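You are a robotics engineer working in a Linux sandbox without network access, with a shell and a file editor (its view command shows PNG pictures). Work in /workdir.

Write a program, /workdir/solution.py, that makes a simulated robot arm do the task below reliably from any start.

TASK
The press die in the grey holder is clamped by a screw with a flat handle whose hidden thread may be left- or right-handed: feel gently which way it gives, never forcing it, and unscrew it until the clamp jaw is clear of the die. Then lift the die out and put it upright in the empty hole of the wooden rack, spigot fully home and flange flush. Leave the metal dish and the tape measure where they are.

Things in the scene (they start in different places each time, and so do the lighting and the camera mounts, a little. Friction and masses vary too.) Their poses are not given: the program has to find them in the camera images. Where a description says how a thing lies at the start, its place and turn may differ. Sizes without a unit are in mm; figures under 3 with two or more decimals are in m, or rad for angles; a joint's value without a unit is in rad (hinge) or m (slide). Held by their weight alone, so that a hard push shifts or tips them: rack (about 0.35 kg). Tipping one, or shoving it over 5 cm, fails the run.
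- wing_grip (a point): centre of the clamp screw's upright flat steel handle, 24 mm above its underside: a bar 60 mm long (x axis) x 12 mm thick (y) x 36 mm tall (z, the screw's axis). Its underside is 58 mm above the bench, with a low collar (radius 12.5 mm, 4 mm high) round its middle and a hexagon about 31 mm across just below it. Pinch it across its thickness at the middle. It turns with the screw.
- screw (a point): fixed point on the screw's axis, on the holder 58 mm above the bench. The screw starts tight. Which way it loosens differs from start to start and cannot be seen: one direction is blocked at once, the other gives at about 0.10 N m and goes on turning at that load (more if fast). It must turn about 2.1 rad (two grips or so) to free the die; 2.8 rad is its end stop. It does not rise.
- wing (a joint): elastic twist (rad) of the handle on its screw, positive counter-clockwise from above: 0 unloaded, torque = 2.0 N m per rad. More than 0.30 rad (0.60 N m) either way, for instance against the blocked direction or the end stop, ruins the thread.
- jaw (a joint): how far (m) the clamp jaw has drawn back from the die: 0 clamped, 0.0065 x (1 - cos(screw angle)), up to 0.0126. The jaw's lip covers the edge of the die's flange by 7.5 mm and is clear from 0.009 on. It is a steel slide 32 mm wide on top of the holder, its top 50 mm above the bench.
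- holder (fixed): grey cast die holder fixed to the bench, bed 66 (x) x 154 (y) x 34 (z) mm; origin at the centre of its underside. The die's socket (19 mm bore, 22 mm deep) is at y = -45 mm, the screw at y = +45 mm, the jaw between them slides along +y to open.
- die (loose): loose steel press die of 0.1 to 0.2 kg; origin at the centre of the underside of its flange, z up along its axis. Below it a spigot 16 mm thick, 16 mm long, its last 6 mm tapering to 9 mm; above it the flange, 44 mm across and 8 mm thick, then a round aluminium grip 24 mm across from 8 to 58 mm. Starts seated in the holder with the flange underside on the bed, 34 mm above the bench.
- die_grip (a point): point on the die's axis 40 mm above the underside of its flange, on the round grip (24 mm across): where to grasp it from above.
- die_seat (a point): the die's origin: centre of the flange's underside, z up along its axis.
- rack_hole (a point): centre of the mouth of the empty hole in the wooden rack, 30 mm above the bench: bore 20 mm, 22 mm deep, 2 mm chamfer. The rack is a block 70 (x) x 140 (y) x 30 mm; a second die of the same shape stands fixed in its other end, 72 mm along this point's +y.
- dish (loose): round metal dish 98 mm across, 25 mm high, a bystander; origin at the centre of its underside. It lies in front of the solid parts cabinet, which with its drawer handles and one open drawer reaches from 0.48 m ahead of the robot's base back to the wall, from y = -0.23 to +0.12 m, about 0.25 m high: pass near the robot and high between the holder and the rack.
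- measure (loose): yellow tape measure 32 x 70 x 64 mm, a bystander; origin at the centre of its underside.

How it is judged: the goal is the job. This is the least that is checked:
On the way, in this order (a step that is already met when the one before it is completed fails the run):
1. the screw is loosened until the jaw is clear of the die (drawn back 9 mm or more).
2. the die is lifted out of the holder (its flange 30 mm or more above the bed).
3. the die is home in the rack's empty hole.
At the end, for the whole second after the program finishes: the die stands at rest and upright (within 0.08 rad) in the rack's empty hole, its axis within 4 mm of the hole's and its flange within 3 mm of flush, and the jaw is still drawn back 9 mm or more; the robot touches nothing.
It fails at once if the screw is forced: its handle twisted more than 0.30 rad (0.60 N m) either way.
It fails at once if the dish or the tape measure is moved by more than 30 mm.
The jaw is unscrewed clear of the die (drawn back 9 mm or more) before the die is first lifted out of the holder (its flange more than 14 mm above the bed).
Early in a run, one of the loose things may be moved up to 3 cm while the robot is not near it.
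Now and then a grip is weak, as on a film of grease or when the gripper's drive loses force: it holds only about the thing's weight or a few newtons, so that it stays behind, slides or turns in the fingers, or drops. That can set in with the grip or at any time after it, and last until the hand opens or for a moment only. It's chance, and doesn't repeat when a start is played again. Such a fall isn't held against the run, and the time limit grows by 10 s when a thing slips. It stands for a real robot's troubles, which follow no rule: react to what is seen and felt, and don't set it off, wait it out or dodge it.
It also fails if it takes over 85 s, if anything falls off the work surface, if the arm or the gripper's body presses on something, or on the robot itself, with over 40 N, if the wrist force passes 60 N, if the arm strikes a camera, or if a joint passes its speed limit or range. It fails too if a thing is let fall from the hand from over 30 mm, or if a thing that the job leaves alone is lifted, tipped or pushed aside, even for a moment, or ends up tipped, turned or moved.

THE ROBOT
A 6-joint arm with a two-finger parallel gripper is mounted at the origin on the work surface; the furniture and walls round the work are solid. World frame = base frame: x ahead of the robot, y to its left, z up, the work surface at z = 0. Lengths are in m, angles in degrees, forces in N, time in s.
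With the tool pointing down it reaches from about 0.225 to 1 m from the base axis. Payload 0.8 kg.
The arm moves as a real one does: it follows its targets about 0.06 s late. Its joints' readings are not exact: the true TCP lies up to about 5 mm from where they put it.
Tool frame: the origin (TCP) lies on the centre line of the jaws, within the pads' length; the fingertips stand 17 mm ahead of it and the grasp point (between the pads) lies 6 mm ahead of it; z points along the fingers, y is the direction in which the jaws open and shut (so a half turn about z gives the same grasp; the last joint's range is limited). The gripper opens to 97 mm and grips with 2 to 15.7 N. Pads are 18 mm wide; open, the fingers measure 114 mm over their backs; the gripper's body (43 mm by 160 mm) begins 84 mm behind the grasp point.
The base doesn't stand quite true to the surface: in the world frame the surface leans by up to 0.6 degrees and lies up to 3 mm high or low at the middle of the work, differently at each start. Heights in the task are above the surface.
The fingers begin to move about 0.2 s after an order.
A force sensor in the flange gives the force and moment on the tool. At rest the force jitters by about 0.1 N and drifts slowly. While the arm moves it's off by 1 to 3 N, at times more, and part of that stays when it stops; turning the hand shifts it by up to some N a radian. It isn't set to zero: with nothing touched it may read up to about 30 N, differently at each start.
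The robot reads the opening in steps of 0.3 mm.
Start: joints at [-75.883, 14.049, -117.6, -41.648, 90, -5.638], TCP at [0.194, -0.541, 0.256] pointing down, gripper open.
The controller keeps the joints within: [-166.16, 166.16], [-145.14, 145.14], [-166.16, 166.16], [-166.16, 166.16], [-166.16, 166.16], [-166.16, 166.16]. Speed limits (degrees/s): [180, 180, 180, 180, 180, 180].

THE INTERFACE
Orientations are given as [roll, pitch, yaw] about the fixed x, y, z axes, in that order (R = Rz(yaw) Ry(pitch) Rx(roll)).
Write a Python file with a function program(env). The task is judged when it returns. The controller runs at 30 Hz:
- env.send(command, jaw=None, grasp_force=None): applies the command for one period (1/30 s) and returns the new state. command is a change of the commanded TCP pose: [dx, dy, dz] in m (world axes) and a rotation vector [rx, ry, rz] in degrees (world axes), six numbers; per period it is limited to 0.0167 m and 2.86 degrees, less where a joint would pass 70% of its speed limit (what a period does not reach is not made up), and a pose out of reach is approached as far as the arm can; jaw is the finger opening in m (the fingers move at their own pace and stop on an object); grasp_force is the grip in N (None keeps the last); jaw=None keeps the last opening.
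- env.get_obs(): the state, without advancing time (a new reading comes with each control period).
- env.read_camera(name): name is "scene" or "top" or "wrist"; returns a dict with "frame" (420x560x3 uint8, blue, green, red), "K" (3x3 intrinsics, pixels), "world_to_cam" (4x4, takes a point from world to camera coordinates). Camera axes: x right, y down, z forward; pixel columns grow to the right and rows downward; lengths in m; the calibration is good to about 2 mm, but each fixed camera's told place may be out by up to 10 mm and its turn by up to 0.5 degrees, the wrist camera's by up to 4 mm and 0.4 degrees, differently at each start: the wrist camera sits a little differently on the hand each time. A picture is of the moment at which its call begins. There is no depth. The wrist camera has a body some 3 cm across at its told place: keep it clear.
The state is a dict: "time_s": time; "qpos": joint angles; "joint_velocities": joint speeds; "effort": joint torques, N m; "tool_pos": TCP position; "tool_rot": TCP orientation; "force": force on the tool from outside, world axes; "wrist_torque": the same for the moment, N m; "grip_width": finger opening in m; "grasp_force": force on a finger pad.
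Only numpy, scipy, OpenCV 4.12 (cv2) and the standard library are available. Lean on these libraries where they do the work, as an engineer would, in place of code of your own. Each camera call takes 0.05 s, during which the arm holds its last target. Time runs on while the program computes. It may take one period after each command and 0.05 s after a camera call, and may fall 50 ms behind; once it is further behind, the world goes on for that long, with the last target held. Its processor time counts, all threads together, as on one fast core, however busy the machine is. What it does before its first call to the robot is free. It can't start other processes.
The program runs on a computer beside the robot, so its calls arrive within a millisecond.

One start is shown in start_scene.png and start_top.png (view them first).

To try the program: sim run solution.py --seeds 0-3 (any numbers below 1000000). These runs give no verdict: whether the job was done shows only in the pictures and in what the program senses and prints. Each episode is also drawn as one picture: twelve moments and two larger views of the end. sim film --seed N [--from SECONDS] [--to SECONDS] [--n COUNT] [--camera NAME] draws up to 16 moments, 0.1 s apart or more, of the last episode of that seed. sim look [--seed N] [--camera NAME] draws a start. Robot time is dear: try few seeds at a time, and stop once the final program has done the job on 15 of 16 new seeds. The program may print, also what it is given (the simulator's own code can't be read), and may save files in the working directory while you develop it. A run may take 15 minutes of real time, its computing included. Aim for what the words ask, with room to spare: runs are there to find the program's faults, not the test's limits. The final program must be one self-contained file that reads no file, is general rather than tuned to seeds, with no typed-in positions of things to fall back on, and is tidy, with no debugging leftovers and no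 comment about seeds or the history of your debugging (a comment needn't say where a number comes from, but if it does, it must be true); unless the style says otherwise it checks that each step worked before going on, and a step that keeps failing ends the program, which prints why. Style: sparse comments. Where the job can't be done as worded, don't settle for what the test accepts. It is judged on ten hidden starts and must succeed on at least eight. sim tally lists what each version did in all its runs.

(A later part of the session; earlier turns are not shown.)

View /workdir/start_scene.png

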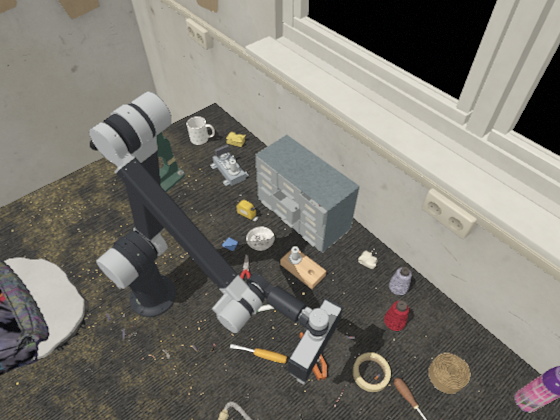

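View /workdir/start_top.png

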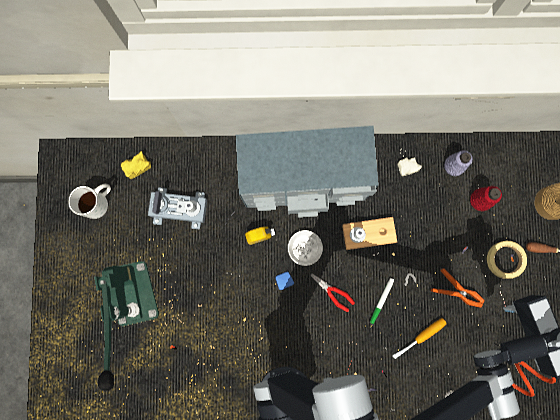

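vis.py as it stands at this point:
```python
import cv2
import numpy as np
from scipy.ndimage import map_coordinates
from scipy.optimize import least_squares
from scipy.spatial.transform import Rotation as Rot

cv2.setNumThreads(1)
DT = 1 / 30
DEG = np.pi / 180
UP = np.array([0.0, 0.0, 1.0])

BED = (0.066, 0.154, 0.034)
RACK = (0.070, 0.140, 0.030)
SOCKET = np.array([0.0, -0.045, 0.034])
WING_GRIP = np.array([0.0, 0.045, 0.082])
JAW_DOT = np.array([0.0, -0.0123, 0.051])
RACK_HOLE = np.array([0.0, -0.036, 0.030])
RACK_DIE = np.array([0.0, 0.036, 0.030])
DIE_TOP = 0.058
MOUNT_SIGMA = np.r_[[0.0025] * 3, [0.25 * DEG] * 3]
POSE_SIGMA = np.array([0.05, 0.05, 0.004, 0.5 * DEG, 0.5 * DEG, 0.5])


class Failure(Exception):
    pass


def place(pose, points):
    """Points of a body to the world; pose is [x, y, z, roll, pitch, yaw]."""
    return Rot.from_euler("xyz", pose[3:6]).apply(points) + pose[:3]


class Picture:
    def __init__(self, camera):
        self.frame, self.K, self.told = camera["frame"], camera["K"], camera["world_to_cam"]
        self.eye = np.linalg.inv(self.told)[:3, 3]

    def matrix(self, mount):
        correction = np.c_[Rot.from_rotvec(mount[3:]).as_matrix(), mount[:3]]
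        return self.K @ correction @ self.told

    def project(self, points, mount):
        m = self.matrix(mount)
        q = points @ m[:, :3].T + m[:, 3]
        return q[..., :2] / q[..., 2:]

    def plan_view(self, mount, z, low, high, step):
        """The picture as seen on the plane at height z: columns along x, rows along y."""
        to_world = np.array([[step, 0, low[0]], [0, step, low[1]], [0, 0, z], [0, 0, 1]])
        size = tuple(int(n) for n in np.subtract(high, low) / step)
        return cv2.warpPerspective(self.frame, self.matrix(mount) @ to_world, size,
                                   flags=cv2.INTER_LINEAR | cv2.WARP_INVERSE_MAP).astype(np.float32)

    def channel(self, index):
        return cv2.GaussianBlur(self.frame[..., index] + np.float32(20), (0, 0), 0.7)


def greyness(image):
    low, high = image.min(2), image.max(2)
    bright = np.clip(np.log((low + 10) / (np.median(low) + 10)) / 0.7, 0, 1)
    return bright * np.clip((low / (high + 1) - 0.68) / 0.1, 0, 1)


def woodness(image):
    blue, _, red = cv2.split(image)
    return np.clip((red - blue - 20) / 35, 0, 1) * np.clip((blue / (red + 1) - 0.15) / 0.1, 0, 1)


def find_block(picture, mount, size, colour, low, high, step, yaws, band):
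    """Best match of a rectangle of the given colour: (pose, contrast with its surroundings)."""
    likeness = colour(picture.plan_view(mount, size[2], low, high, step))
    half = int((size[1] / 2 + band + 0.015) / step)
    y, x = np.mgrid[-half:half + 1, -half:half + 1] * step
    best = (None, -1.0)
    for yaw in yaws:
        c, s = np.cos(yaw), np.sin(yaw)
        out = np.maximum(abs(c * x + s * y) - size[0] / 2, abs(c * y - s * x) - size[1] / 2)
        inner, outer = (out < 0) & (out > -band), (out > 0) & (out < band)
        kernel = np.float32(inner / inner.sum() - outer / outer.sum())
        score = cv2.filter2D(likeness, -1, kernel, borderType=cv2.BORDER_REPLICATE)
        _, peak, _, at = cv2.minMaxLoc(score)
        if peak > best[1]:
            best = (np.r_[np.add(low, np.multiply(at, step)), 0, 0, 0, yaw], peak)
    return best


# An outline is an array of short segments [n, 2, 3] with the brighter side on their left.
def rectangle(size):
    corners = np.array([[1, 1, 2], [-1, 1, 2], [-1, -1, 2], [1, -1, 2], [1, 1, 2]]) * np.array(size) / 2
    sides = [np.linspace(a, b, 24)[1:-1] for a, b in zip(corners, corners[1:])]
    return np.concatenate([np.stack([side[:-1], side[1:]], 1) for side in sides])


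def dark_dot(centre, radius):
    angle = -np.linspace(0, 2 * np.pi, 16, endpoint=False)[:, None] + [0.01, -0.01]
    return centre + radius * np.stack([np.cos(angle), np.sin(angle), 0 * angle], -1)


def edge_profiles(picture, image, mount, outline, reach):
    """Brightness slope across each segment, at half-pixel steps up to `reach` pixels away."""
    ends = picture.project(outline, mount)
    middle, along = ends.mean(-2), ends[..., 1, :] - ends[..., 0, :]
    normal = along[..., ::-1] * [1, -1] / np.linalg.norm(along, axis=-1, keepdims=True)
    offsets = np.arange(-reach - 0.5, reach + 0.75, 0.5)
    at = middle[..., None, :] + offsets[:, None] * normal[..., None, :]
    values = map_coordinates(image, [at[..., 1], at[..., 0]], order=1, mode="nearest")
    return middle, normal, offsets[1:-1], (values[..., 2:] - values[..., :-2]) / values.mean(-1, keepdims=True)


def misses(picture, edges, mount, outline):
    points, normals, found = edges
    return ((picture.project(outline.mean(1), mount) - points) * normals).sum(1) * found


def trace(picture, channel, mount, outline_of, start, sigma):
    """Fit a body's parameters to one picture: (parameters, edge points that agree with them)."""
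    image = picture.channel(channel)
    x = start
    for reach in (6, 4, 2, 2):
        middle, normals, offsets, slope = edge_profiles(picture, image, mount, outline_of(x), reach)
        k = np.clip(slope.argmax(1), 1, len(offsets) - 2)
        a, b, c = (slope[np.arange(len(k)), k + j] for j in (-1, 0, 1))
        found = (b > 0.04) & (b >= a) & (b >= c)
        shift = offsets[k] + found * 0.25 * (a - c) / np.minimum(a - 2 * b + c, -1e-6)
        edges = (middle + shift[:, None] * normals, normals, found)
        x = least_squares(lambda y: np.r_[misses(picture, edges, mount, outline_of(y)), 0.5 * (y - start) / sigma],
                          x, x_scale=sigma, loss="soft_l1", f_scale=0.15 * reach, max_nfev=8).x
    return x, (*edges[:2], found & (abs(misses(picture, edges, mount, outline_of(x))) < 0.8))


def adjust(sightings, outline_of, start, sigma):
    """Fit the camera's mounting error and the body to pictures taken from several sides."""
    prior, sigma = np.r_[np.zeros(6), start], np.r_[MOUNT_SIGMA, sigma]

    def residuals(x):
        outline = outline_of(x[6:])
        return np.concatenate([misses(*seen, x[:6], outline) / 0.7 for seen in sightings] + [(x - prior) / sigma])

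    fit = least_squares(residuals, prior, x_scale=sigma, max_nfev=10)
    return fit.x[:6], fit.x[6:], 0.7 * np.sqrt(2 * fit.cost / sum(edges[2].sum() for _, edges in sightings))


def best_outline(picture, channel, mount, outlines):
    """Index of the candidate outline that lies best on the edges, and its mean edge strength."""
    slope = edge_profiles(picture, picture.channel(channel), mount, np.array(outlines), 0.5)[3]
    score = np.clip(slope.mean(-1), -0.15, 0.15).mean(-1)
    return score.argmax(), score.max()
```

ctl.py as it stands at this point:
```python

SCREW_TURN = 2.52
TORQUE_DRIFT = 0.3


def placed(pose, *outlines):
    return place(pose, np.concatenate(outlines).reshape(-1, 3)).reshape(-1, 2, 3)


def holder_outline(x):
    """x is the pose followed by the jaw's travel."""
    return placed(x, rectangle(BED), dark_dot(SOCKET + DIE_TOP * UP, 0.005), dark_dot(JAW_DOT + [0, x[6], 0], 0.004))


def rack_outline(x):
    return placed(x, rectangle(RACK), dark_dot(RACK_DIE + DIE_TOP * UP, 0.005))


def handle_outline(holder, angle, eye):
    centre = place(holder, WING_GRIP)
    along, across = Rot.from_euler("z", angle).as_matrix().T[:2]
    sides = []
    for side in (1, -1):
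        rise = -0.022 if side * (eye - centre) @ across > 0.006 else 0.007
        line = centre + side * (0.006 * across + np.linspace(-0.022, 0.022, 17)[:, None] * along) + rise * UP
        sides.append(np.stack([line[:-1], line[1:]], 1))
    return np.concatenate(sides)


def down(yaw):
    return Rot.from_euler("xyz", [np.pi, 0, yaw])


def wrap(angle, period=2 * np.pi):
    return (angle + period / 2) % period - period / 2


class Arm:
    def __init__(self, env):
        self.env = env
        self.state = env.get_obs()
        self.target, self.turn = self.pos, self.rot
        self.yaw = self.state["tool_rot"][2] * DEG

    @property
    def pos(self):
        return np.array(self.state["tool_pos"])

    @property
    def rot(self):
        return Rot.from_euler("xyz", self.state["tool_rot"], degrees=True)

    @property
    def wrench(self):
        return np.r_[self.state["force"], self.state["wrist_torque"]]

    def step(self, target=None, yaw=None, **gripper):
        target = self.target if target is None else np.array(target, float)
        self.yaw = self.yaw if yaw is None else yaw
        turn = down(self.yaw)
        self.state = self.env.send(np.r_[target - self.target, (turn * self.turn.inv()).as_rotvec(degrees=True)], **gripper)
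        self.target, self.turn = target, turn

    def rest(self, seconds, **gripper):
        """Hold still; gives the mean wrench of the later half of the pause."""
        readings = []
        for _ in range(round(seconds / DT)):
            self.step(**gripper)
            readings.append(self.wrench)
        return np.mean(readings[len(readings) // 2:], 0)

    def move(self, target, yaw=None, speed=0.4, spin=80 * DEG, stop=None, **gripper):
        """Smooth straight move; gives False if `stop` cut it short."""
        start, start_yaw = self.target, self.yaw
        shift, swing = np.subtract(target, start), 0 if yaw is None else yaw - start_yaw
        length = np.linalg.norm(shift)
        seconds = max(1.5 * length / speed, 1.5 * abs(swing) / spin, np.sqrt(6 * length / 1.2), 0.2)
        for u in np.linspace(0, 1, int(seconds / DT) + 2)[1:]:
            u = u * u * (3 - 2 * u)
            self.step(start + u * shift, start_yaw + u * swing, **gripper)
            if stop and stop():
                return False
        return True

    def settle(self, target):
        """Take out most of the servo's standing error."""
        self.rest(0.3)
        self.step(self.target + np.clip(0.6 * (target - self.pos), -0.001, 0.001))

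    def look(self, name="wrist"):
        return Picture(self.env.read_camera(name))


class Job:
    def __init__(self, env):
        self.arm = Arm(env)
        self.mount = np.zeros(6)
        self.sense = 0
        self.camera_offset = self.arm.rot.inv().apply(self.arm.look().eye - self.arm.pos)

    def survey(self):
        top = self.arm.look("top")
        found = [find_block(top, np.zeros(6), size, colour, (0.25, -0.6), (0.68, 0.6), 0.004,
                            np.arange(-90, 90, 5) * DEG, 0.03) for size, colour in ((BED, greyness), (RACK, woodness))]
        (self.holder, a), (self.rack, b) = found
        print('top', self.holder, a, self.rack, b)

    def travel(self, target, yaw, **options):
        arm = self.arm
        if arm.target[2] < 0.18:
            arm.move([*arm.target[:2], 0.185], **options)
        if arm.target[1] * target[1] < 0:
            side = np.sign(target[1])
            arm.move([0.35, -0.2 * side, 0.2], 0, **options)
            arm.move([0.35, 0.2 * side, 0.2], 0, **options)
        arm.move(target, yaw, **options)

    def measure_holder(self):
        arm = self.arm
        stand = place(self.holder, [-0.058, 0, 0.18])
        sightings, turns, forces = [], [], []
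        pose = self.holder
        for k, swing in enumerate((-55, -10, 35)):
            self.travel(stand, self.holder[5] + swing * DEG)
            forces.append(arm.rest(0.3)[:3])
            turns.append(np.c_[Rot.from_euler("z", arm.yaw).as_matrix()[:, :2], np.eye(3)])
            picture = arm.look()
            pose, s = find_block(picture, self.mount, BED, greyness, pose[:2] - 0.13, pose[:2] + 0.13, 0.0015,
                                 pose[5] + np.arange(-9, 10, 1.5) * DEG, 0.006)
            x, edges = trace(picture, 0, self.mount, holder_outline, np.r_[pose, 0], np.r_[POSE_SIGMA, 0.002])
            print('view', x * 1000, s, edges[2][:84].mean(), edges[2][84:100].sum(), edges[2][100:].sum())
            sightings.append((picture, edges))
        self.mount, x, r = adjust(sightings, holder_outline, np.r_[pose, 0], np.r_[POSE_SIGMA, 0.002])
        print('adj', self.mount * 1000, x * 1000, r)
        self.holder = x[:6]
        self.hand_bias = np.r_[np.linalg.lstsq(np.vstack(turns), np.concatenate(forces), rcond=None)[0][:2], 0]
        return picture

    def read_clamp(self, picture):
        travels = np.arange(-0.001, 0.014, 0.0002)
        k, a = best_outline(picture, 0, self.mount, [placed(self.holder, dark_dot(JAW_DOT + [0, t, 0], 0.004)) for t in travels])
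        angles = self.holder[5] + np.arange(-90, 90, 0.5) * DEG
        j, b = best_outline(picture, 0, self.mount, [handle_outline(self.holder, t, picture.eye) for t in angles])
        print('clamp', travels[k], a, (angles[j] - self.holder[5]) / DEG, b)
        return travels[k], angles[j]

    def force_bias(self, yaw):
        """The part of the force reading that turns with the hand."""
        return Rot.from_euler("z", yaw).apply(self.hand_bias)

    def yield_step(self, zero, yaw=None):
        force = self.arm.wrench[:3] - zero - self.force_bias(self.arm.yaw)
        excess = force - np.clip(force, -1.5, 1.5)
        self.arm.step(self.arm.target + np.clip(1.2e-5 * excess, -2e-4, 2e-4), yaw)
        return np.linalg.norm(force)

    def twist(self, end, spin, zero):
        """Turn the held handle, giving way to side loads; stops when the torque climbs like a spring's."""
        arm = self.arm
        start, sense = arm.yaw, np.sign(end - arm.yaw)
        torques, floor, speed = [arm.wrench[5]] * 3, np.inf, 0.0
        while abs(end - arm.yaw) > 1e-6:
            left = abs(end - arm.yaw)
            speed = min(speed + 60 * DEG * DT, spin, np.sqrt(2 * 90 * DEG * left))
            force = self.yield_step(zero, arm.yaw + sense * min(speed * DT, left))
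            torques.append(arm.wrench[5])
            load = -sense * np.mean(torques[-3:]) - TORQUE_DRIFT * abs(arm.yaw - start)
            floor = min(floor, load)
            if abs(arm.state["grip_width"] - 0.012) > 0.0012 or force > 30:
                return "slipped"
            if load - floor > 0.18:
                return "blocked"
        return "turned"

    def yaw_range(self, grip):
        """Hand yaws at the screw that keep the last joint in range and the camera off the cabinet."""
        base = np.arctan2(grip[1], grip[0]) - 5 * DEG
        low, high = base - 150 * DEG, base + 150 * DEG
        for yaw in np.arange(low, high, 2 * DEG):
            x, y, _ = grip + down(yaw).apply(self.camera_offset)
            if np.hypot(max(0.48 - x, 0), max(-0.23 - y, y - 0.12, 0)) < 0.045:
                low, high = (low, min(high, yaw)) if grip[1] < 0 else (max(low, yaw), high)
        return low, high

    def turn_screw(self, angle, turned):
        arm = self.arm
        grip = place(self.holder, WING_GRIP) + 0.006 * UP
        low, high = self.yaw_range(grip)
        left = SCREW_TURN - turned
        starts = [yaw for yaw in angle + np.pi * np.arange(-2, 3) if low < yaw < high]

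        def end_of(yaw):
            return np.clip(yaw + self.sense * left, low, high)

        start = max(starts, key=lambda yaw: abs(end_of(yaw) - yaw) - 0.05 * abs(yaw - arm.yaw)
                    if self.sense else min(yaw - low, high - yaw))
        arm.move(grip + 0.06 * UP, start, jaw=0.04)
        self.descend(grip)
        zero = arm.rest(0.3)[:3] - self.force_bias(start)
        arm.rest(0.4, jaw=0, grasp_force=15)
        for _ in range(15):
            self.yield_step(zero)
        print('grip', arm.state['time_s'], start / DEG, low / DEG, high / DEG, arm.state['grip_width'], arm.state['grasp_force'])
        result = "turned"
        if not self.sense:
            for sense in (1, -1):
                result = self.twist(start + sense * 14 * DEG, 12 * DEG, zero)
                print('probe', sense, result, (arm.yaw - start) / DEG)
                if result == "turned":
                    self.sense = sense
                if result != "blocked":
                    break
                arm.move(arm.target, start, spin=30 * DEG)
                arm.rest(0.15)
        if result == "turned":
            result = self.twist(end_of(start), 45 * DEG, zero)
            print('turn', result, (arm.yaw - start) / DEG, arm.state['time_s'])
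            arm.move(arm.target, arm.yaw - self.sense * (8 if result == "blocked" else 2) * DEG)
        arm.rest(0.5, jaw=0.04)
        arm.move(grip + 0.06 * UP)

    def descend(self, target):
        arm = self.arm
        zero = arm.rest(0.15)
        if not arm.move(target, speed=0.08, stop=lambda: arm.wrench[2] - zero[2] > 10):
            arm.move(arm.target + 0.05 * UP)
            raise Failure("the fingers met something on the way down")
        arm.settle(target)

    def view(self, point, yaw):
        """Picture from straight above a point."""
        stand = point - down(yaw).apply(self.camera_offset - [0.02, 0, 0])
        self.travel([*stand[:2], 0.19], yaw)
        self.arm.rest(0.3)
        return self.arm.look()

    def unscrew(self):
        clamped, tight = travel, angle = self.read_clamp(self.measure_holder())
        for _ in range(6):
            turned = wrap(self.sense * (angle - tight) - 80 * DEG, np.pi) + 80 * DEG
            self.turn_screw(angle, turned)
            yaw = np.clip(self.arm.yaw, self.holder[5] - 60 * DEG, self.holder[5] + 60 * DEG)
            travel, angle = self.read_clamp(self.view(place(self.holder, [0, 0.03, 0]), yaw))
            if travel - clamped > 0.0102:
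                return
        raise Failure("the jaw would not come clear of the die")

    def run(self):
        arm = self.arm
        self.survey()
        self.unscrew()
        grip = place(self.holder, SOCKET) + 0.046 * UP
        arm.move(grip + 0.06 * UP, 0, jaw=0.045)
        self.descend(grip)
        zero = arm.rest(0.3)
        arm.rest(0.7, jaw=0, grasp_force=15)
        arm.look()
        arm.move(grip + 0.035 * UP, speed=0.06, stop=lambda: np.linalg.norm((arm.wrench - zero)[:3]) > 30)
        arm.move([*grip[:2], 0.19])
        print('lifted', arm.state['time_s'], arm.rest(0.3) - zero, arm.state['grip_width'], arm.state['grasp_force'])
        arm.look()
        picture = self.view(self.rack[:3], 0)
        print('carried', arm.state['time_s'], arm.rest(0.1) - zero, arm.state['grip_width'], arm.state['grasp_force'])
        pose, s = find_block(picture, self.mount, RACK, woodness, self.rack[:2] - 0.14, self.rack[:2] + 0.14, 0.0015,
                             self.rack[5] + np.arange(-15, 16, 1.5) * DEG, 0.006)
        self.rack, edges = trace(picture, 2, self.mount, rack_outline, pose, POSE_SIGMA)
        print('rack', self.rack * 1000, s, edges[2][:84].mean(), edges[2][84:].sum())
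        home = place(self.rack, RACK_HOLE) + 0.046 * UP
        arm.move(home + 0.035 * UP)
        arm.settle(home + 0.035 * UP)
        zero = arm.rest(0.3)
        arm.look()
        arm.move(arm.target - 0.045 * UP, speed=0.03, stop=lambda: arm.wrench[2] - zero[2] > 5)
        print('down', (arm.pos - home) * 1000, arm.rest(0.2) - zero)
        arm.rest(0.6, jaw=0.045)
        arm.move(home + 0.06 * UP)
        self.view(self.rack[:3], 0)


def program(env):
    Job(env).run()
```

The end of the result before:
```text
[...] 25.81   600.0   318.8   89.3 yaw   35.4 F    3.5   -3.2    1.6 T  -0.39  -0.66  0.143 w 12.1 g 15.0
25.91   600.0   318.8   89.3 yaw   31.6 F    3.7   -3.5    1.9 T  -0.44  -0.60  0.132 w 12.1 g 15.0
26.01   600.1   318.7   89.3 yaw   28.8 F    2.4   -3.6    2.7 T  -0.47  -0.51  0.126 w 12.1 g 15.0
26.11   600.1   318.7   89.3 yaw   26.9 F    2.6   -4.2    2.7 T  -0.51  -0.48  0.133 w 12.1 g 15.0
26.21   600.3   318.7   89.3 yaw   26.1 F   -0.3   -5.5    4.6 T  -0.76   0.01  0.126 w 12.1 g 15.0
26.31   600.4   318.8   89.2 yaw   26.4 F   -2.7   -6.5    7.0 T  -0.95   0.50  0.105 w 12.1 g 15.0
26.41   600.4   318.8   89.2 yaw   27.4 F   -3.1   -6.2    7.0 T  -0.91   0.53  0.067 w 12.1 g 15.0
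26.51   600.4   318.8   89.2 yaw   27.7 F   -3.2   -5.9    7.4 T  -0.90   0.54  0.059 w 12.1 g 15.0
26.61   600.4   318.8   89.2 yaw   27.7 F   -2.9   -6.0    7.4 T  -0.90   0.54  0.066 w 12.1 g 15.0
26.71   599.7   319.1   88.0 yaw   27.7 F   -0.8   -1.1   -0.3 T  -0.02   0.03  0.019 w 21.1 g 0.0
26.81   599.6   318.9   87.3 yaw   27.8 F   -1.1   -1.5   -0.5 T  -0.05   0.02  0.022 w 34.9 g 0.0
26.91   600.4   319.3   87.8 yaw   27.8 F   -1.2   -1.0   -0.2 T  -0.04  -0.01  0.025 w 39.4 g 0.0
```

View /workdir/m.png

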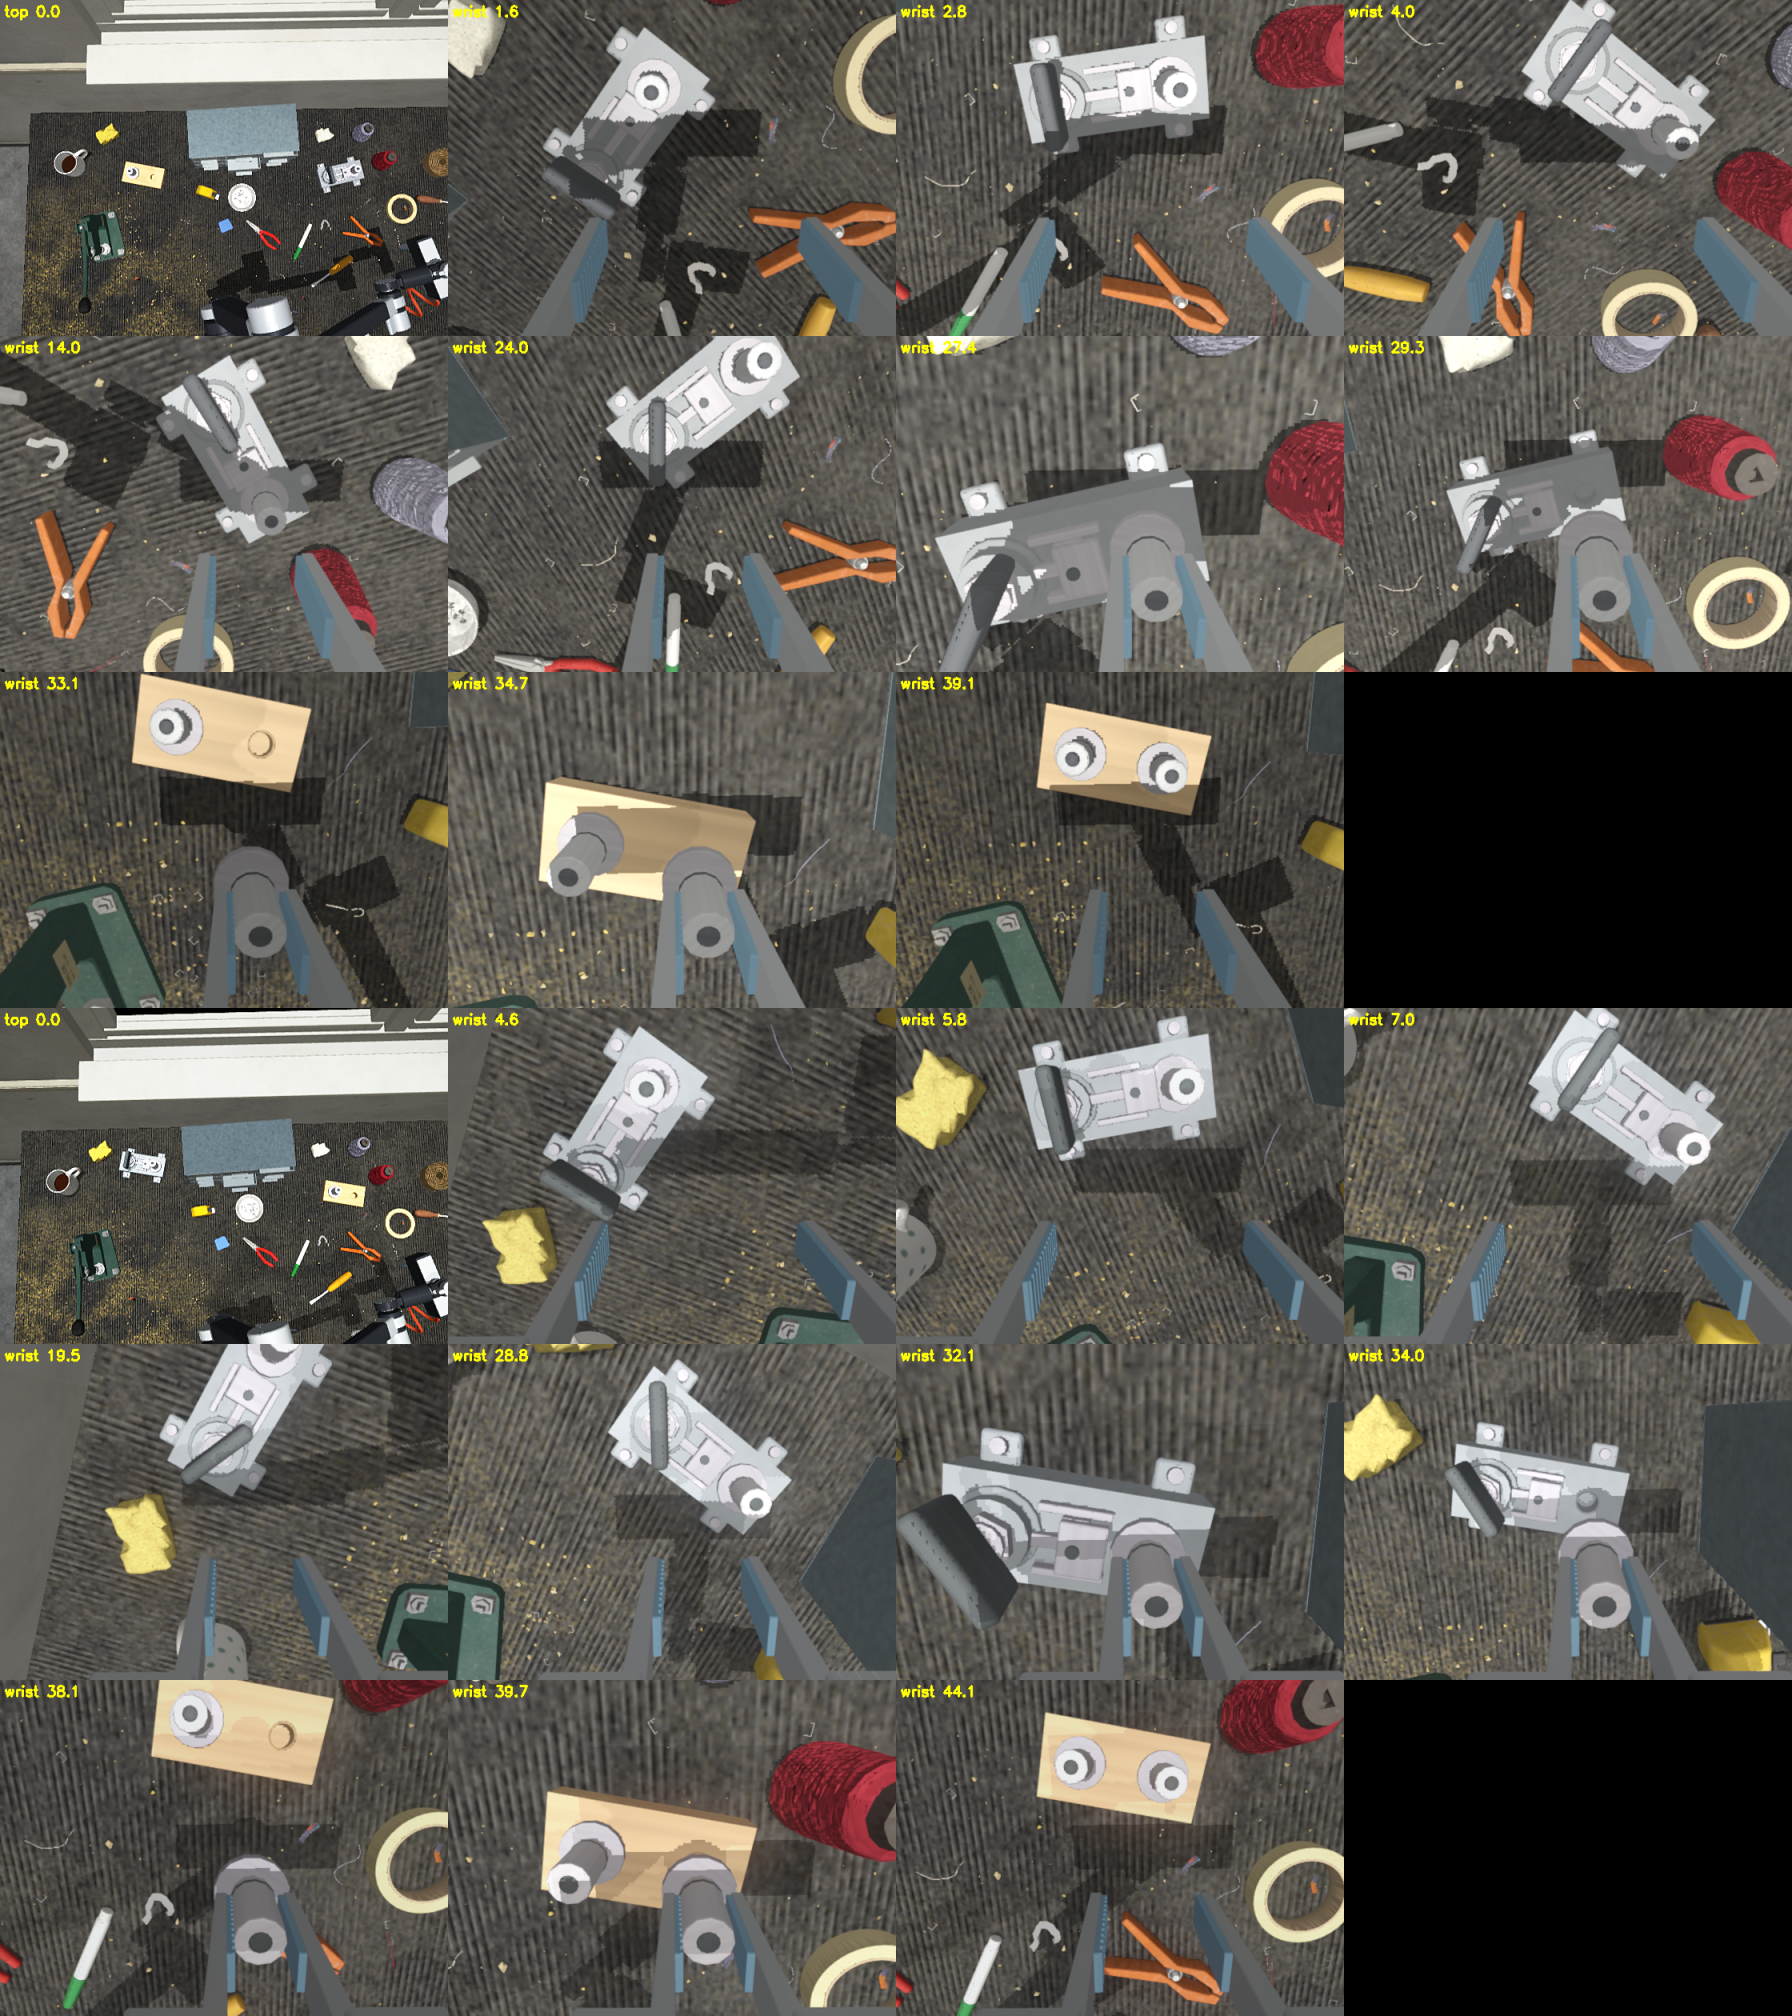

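```bash
cd /workdir; cat > t5.py <<'E'
import sys,pickle,glob
exec(open('vis.py').read()+open('ctl.py').read())
np.set_printoptions(precision=2,suppress=True,linewidth=200)
out=[]
for f in ['d/r_1799217542668.pk','d/r_1799217549754.pk']:
    log,pics=pickle.load(open(f,'rb')); P=[Picture(c) for n,c,o in pics]; Z=np.zeros(6)
    pose,_=find_block(P[1],Z,BED,greyness,(0.25,-0.6),(0.68,0.6),0.004,np.arange(-90,90,5)*DEG,0.03); row=[]
    for p in P[2:5]:
        pose,s=find_block(p,Z,BED,greyness,pose[:2]-.13,pose[:2]+.13,.0015,pose[5]+np.arange(-9,10,1.5)*DEG,.006)
        x,ed=trace(p,0,Z,holder_outline,np.r_[pose,0],np.r_[POSE_SIGMA,.002]); print(pose*1000,x*1000,Rot.from_euler('z',-x[5]).apply(p.eye-x[:3])*1000)
        im=cv2.resize(p.frame,None,fx=2,fy=2,interpolation=cv2.INTER_CUBIC)
        for q,g in zip(p.project(holder_outline(x).mean(1),Z),ed[2]): cv2.circle(im,tuple(np.int32((q*2+.5)*16)),20,(0,255,0) if g else (0,0,255),-1,shift=4)
        row.append(im[:580,200:800])
    out.append(np.hstack(row))
cv2.imwrite('m.png',np.vstack(out))
E
python3 t5.py
```

View /workdir/m.png

```text
[ 488.   -405.      0.      0.      0.    235.62] [ 487.82 -404.74    5.42   13.91  -17.37  232.84   -1.07] [ -2.62 -68.66 312.08]
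[ 488.5  -406.      0.      0.      0.    235.62] [ 488.19 -406.04    0.61    1.02  -12.54  231.21   -0.01] [ 20.27  -8.76 316.2 ]
[ 489.   -407.      0.      0.      0.    235.62] [ 488.95 -406.31    0.3    -0.55  -12.87  231.95   -0.14] [ -6.02  49.13 316.44]
[ 590.    275.5     0.      0.      0.   -174.53] [ 589.61  275.74    4.02   11.04    3.77 -168.67   -0.78] [ -7.68 -64.26 312.17]
[ 590.5   274.5     0.      0.      0.   -174.53] [ 589.92  274.71    0.98    1.88    6.98 -169.3    -0.34] [ 17.    -4.74 315.92]
[ 591.    275.      0.      0.      0.   -174.53] [ 590.53  274.44    0.86   -0.3     7.18 -169.53   -0.33] [ -7.21  54.15 316.61]
```

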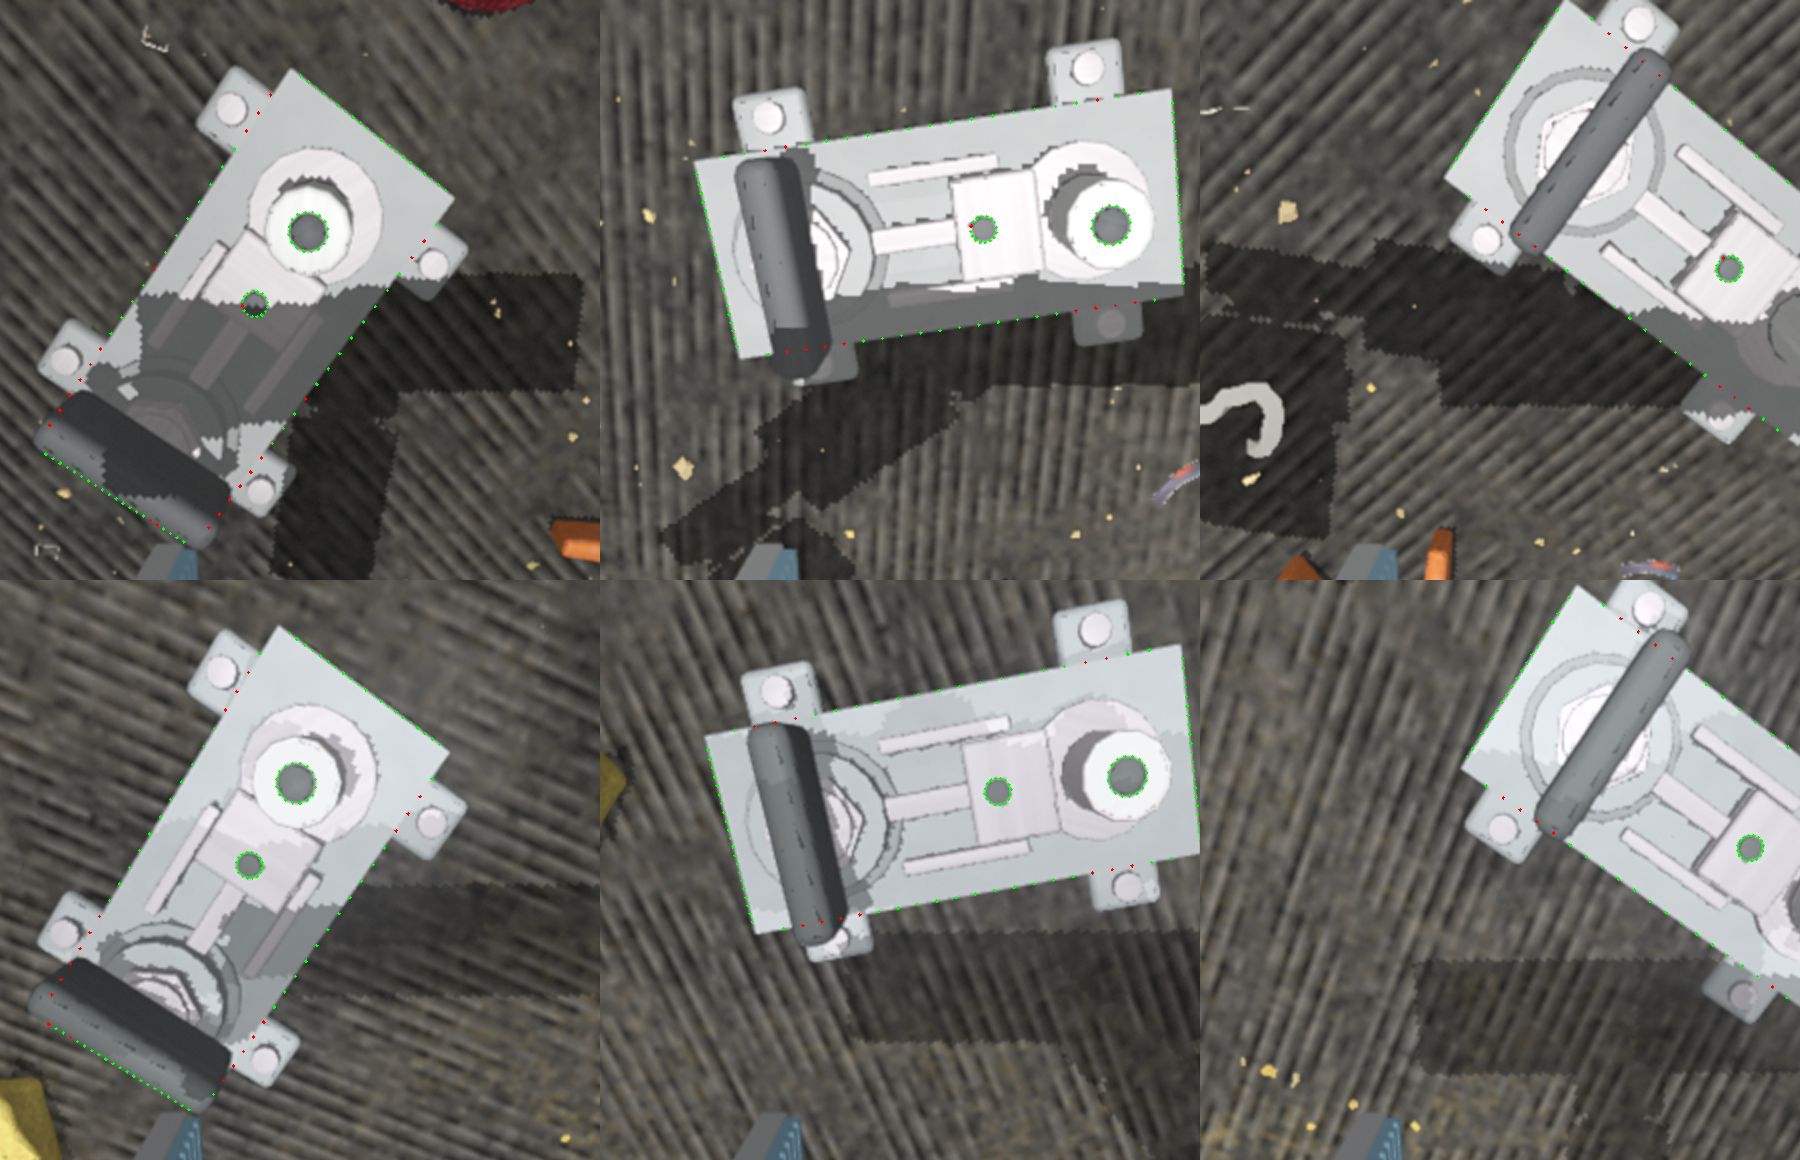

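```bash
cd /workdir; python3 - <<'E'
s=open('vis.py').read()
s=s.replace("def trace(picture, channel, mount, outline_of, start, sigma):","def trace(picture, channel, mount, outline_of, start, sigma, usable=True):")
s=s.replace("found = (b > 0.04)","found = usable & (b > 0.04)")
s=s.replace('''def edge_profiles''','''def clean_edges(picture, pose, size, outline, obstacle=None):
    """Leaves out a block's edges whose side face shows, and what a box (centre, half size) hides."""
    to_body = Rot.from_euler("xyz", pose[3:6]).inv()
    eye, points = to_body.apply(picture.eye - pose[:3]), to_body.apply(outline.mean(1) - pose[:3])
    limit = np.array(size[:2]) / 2 - 1e-5
    usable = ~((abs(points[:, :2]) > limit) & (np.sign(points[:, :2]) * eye[:2] > limit)).any(1)
    if obstacle:
        for u in np.linspace(0.05, 0.3, 20):
            usable &= (abs(points + u * (eye - points) - obstacle[0]) > obstacle[1]).any(1)
    return usable


def edge_profiles''')
open('vis.py','w').write(s)
s=open('t5.py').read()
s=s.replace("np.r_[POSE_SIGMA,.002]);","np.r_[POSE_SIGMA,.002],clean_edges(p,pose,BED,holder_outline(np.r_[pose,0]),(WING_GRIP,(.033,.01,.013)))); S.append((p,ed));").replace("row=[]","row=[];S=[]")
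s=s.replace("    out.append(np.h","    m,x,r=adjust(S,holder_outline,np.r_[pose,0],np.r_[POSE_SIGMA,.002]); print('ADJ',m*1e3,x*1e3,r)\n    J=Job.__new__(Job);J.mount=m;J.holder=x[:6]\n    for p in P[4:7]: J.read_clamp(p)\n    out.append(np.h")
s=s.replace("['d/r_1799217542668.pk','d/r_1799217549754.pk']","sorted(glob.glob('d/r_*'))[2:]")
open('t5.py','w').write(s)
s=open('ctl.py').read()
s=s.replace("""np.r_[pose, 0], np.r_[POSE_SIGMA, 0.002])
            print('view'""","""np.r_[pose, 0], np.r_[POSE_SIGMA, 0.002],
                             clean_edges(picture, pose, BED, holder_outline(np.r_[pose, 0]), (WING_GRIP, (0.033, 0.01, 0.013))))
            print('view'""")
s=s.replace("rack_outline, pose, POSE_SIGMA)","rack_outline, pose, POSE_SIGMA, clean_edges(picture, pose, RACK, rack_outline(pose)))")
open('ctl.py','w').write(s)
E
python3 t5.py
```

```text
[ 488.   -405.      0.      0.      0.    235.62] [ 488.01 -405.29    1.19    2.26  -17.37  232.25   -0.23] [ -2.63 -68.08 316.32]
[ 488.5  -406.      0.      0.      0.    235.62] [ 488.2  -406.04    0.61    1.01  -12.54  230.94   -0.01] [ 20.26  -8.76 316.2 ]
[ 489.   -407.      0.      0.      0.    235.62] [ 488.95 -406.31    0.29   -0.58  -12.86  231.87   -0.14] [ -6.03  49.13 316.46]
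ADJ [ 1.35  0.39 -0.03 -1.1  -2.24 -1.02] [ 488.9  -405.38    0.36   -1.44  -14.6   231.4    -0.11] 0.21779309888584264
clamp 0.00019999999999999987 0.15 0.0 0.15
clamp 0.005999999999999999 0.15 -88.5 0.12911832
clamp 0.0116 0.106263354 -39.0 0.09687887
[ 455.   -378.5     0.      0.      0.   -357.79] [ 455.54 -378.05   -2.36    9.06   -0.59 -369.68   -0.3 ] [ -9.44 -58.91 320.62]
[ 458.5  -378.      0.      0.      0.   -383.97] [ 457.73 -378.64   -3.3     6.49   -0.6  -369.82   -0.1 ] [ 16.29  -2.63 320.24]
[ 460.5  -377.5     0.      0.      0.   -383.97] [ 459.69 -377.51   -3.2     4.78   -1.61 -370.79   -0.23] [ -5.14  55.67 320.16]
ADJ [ 1.74 -2.52  0.16 -0.95  1.16 -0.3 ] [ 457.25 -375.78   -2.35    6.91   -1.84 -370.71   -0.16] 0.2148214323245036
clamp -0.0002000000000000001 0.14907765 0.0 0.12807886
clamp 0.0017999999999999995 0.15 56.49999999999999 0.14136568
clamp 0.012 0.14276017 -39.0 0.12352075
[498. 342.   0.   0.   0.   0.] [498.73 340.89   4.97  12.36   1.48 -26.84  -0.79] [ 16.27 -60.03 311.08]
[498.5 338.    0.    0.    0.    0. ] [498.37 337.41   3.42   6.95   0.31 -24.64  -0.6 ] [ 39.82   2.85 313.43]
[500.5 334.    0.    0.    0.    0. ] [500.75 334.91   3.56   5.62  -3.31 -25.43  -0.47] [ 11.89  63.48 313.81]
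ADJ [ 1.56  3.06 -0.05 -2.92  1.64  0.25] [502.62 338.8    2.48   8.25  -3.41 -25.75  -0.47] 0.21985913404016652
clamp -0.0006000000000000001 0.14576118 0.0 0.111163184
clamp 0.008999999999999998 0.13726316 68.0 0.12515523
clamp 0.0108 0.14841378 38.5 0.14610216
[ 590.    275.5     0.      0.      0.   -174.53] [ 589.62  275.39    1.66    4.81    4.27 -169.2    -0.3 ] [ -7.72 -63.92 314.53]
[ 590.5   274.5     0.      0.      0.   -174.53] [ 589.93  274.71    0.97    1.85    6.94 -169.42   -0.34] [ 17.    -4.73 315.93]
[ 591.    275.      0.      0.      0.   -174.53] [ 590.53  274.44    0.84   -0.35    7.19 -169.39   -0.33] [ -7.2   54.16 316.63]
ADJ [ 1.22 -0.4  -0.41 -2.76 -1.23 -0.77] [ 590.52  275.33    0.63    0.44    4.29 -169.82   -0.28] 0.1847719737665448
clamp -0.0002000000000000001 0.14787358 0.5000000000000007 0.14409225
clamp 0.0086 0.08688297 66.5 0.07431022
clamp 0.0108 0.14693683 38.50000000000001 0.12495265
```

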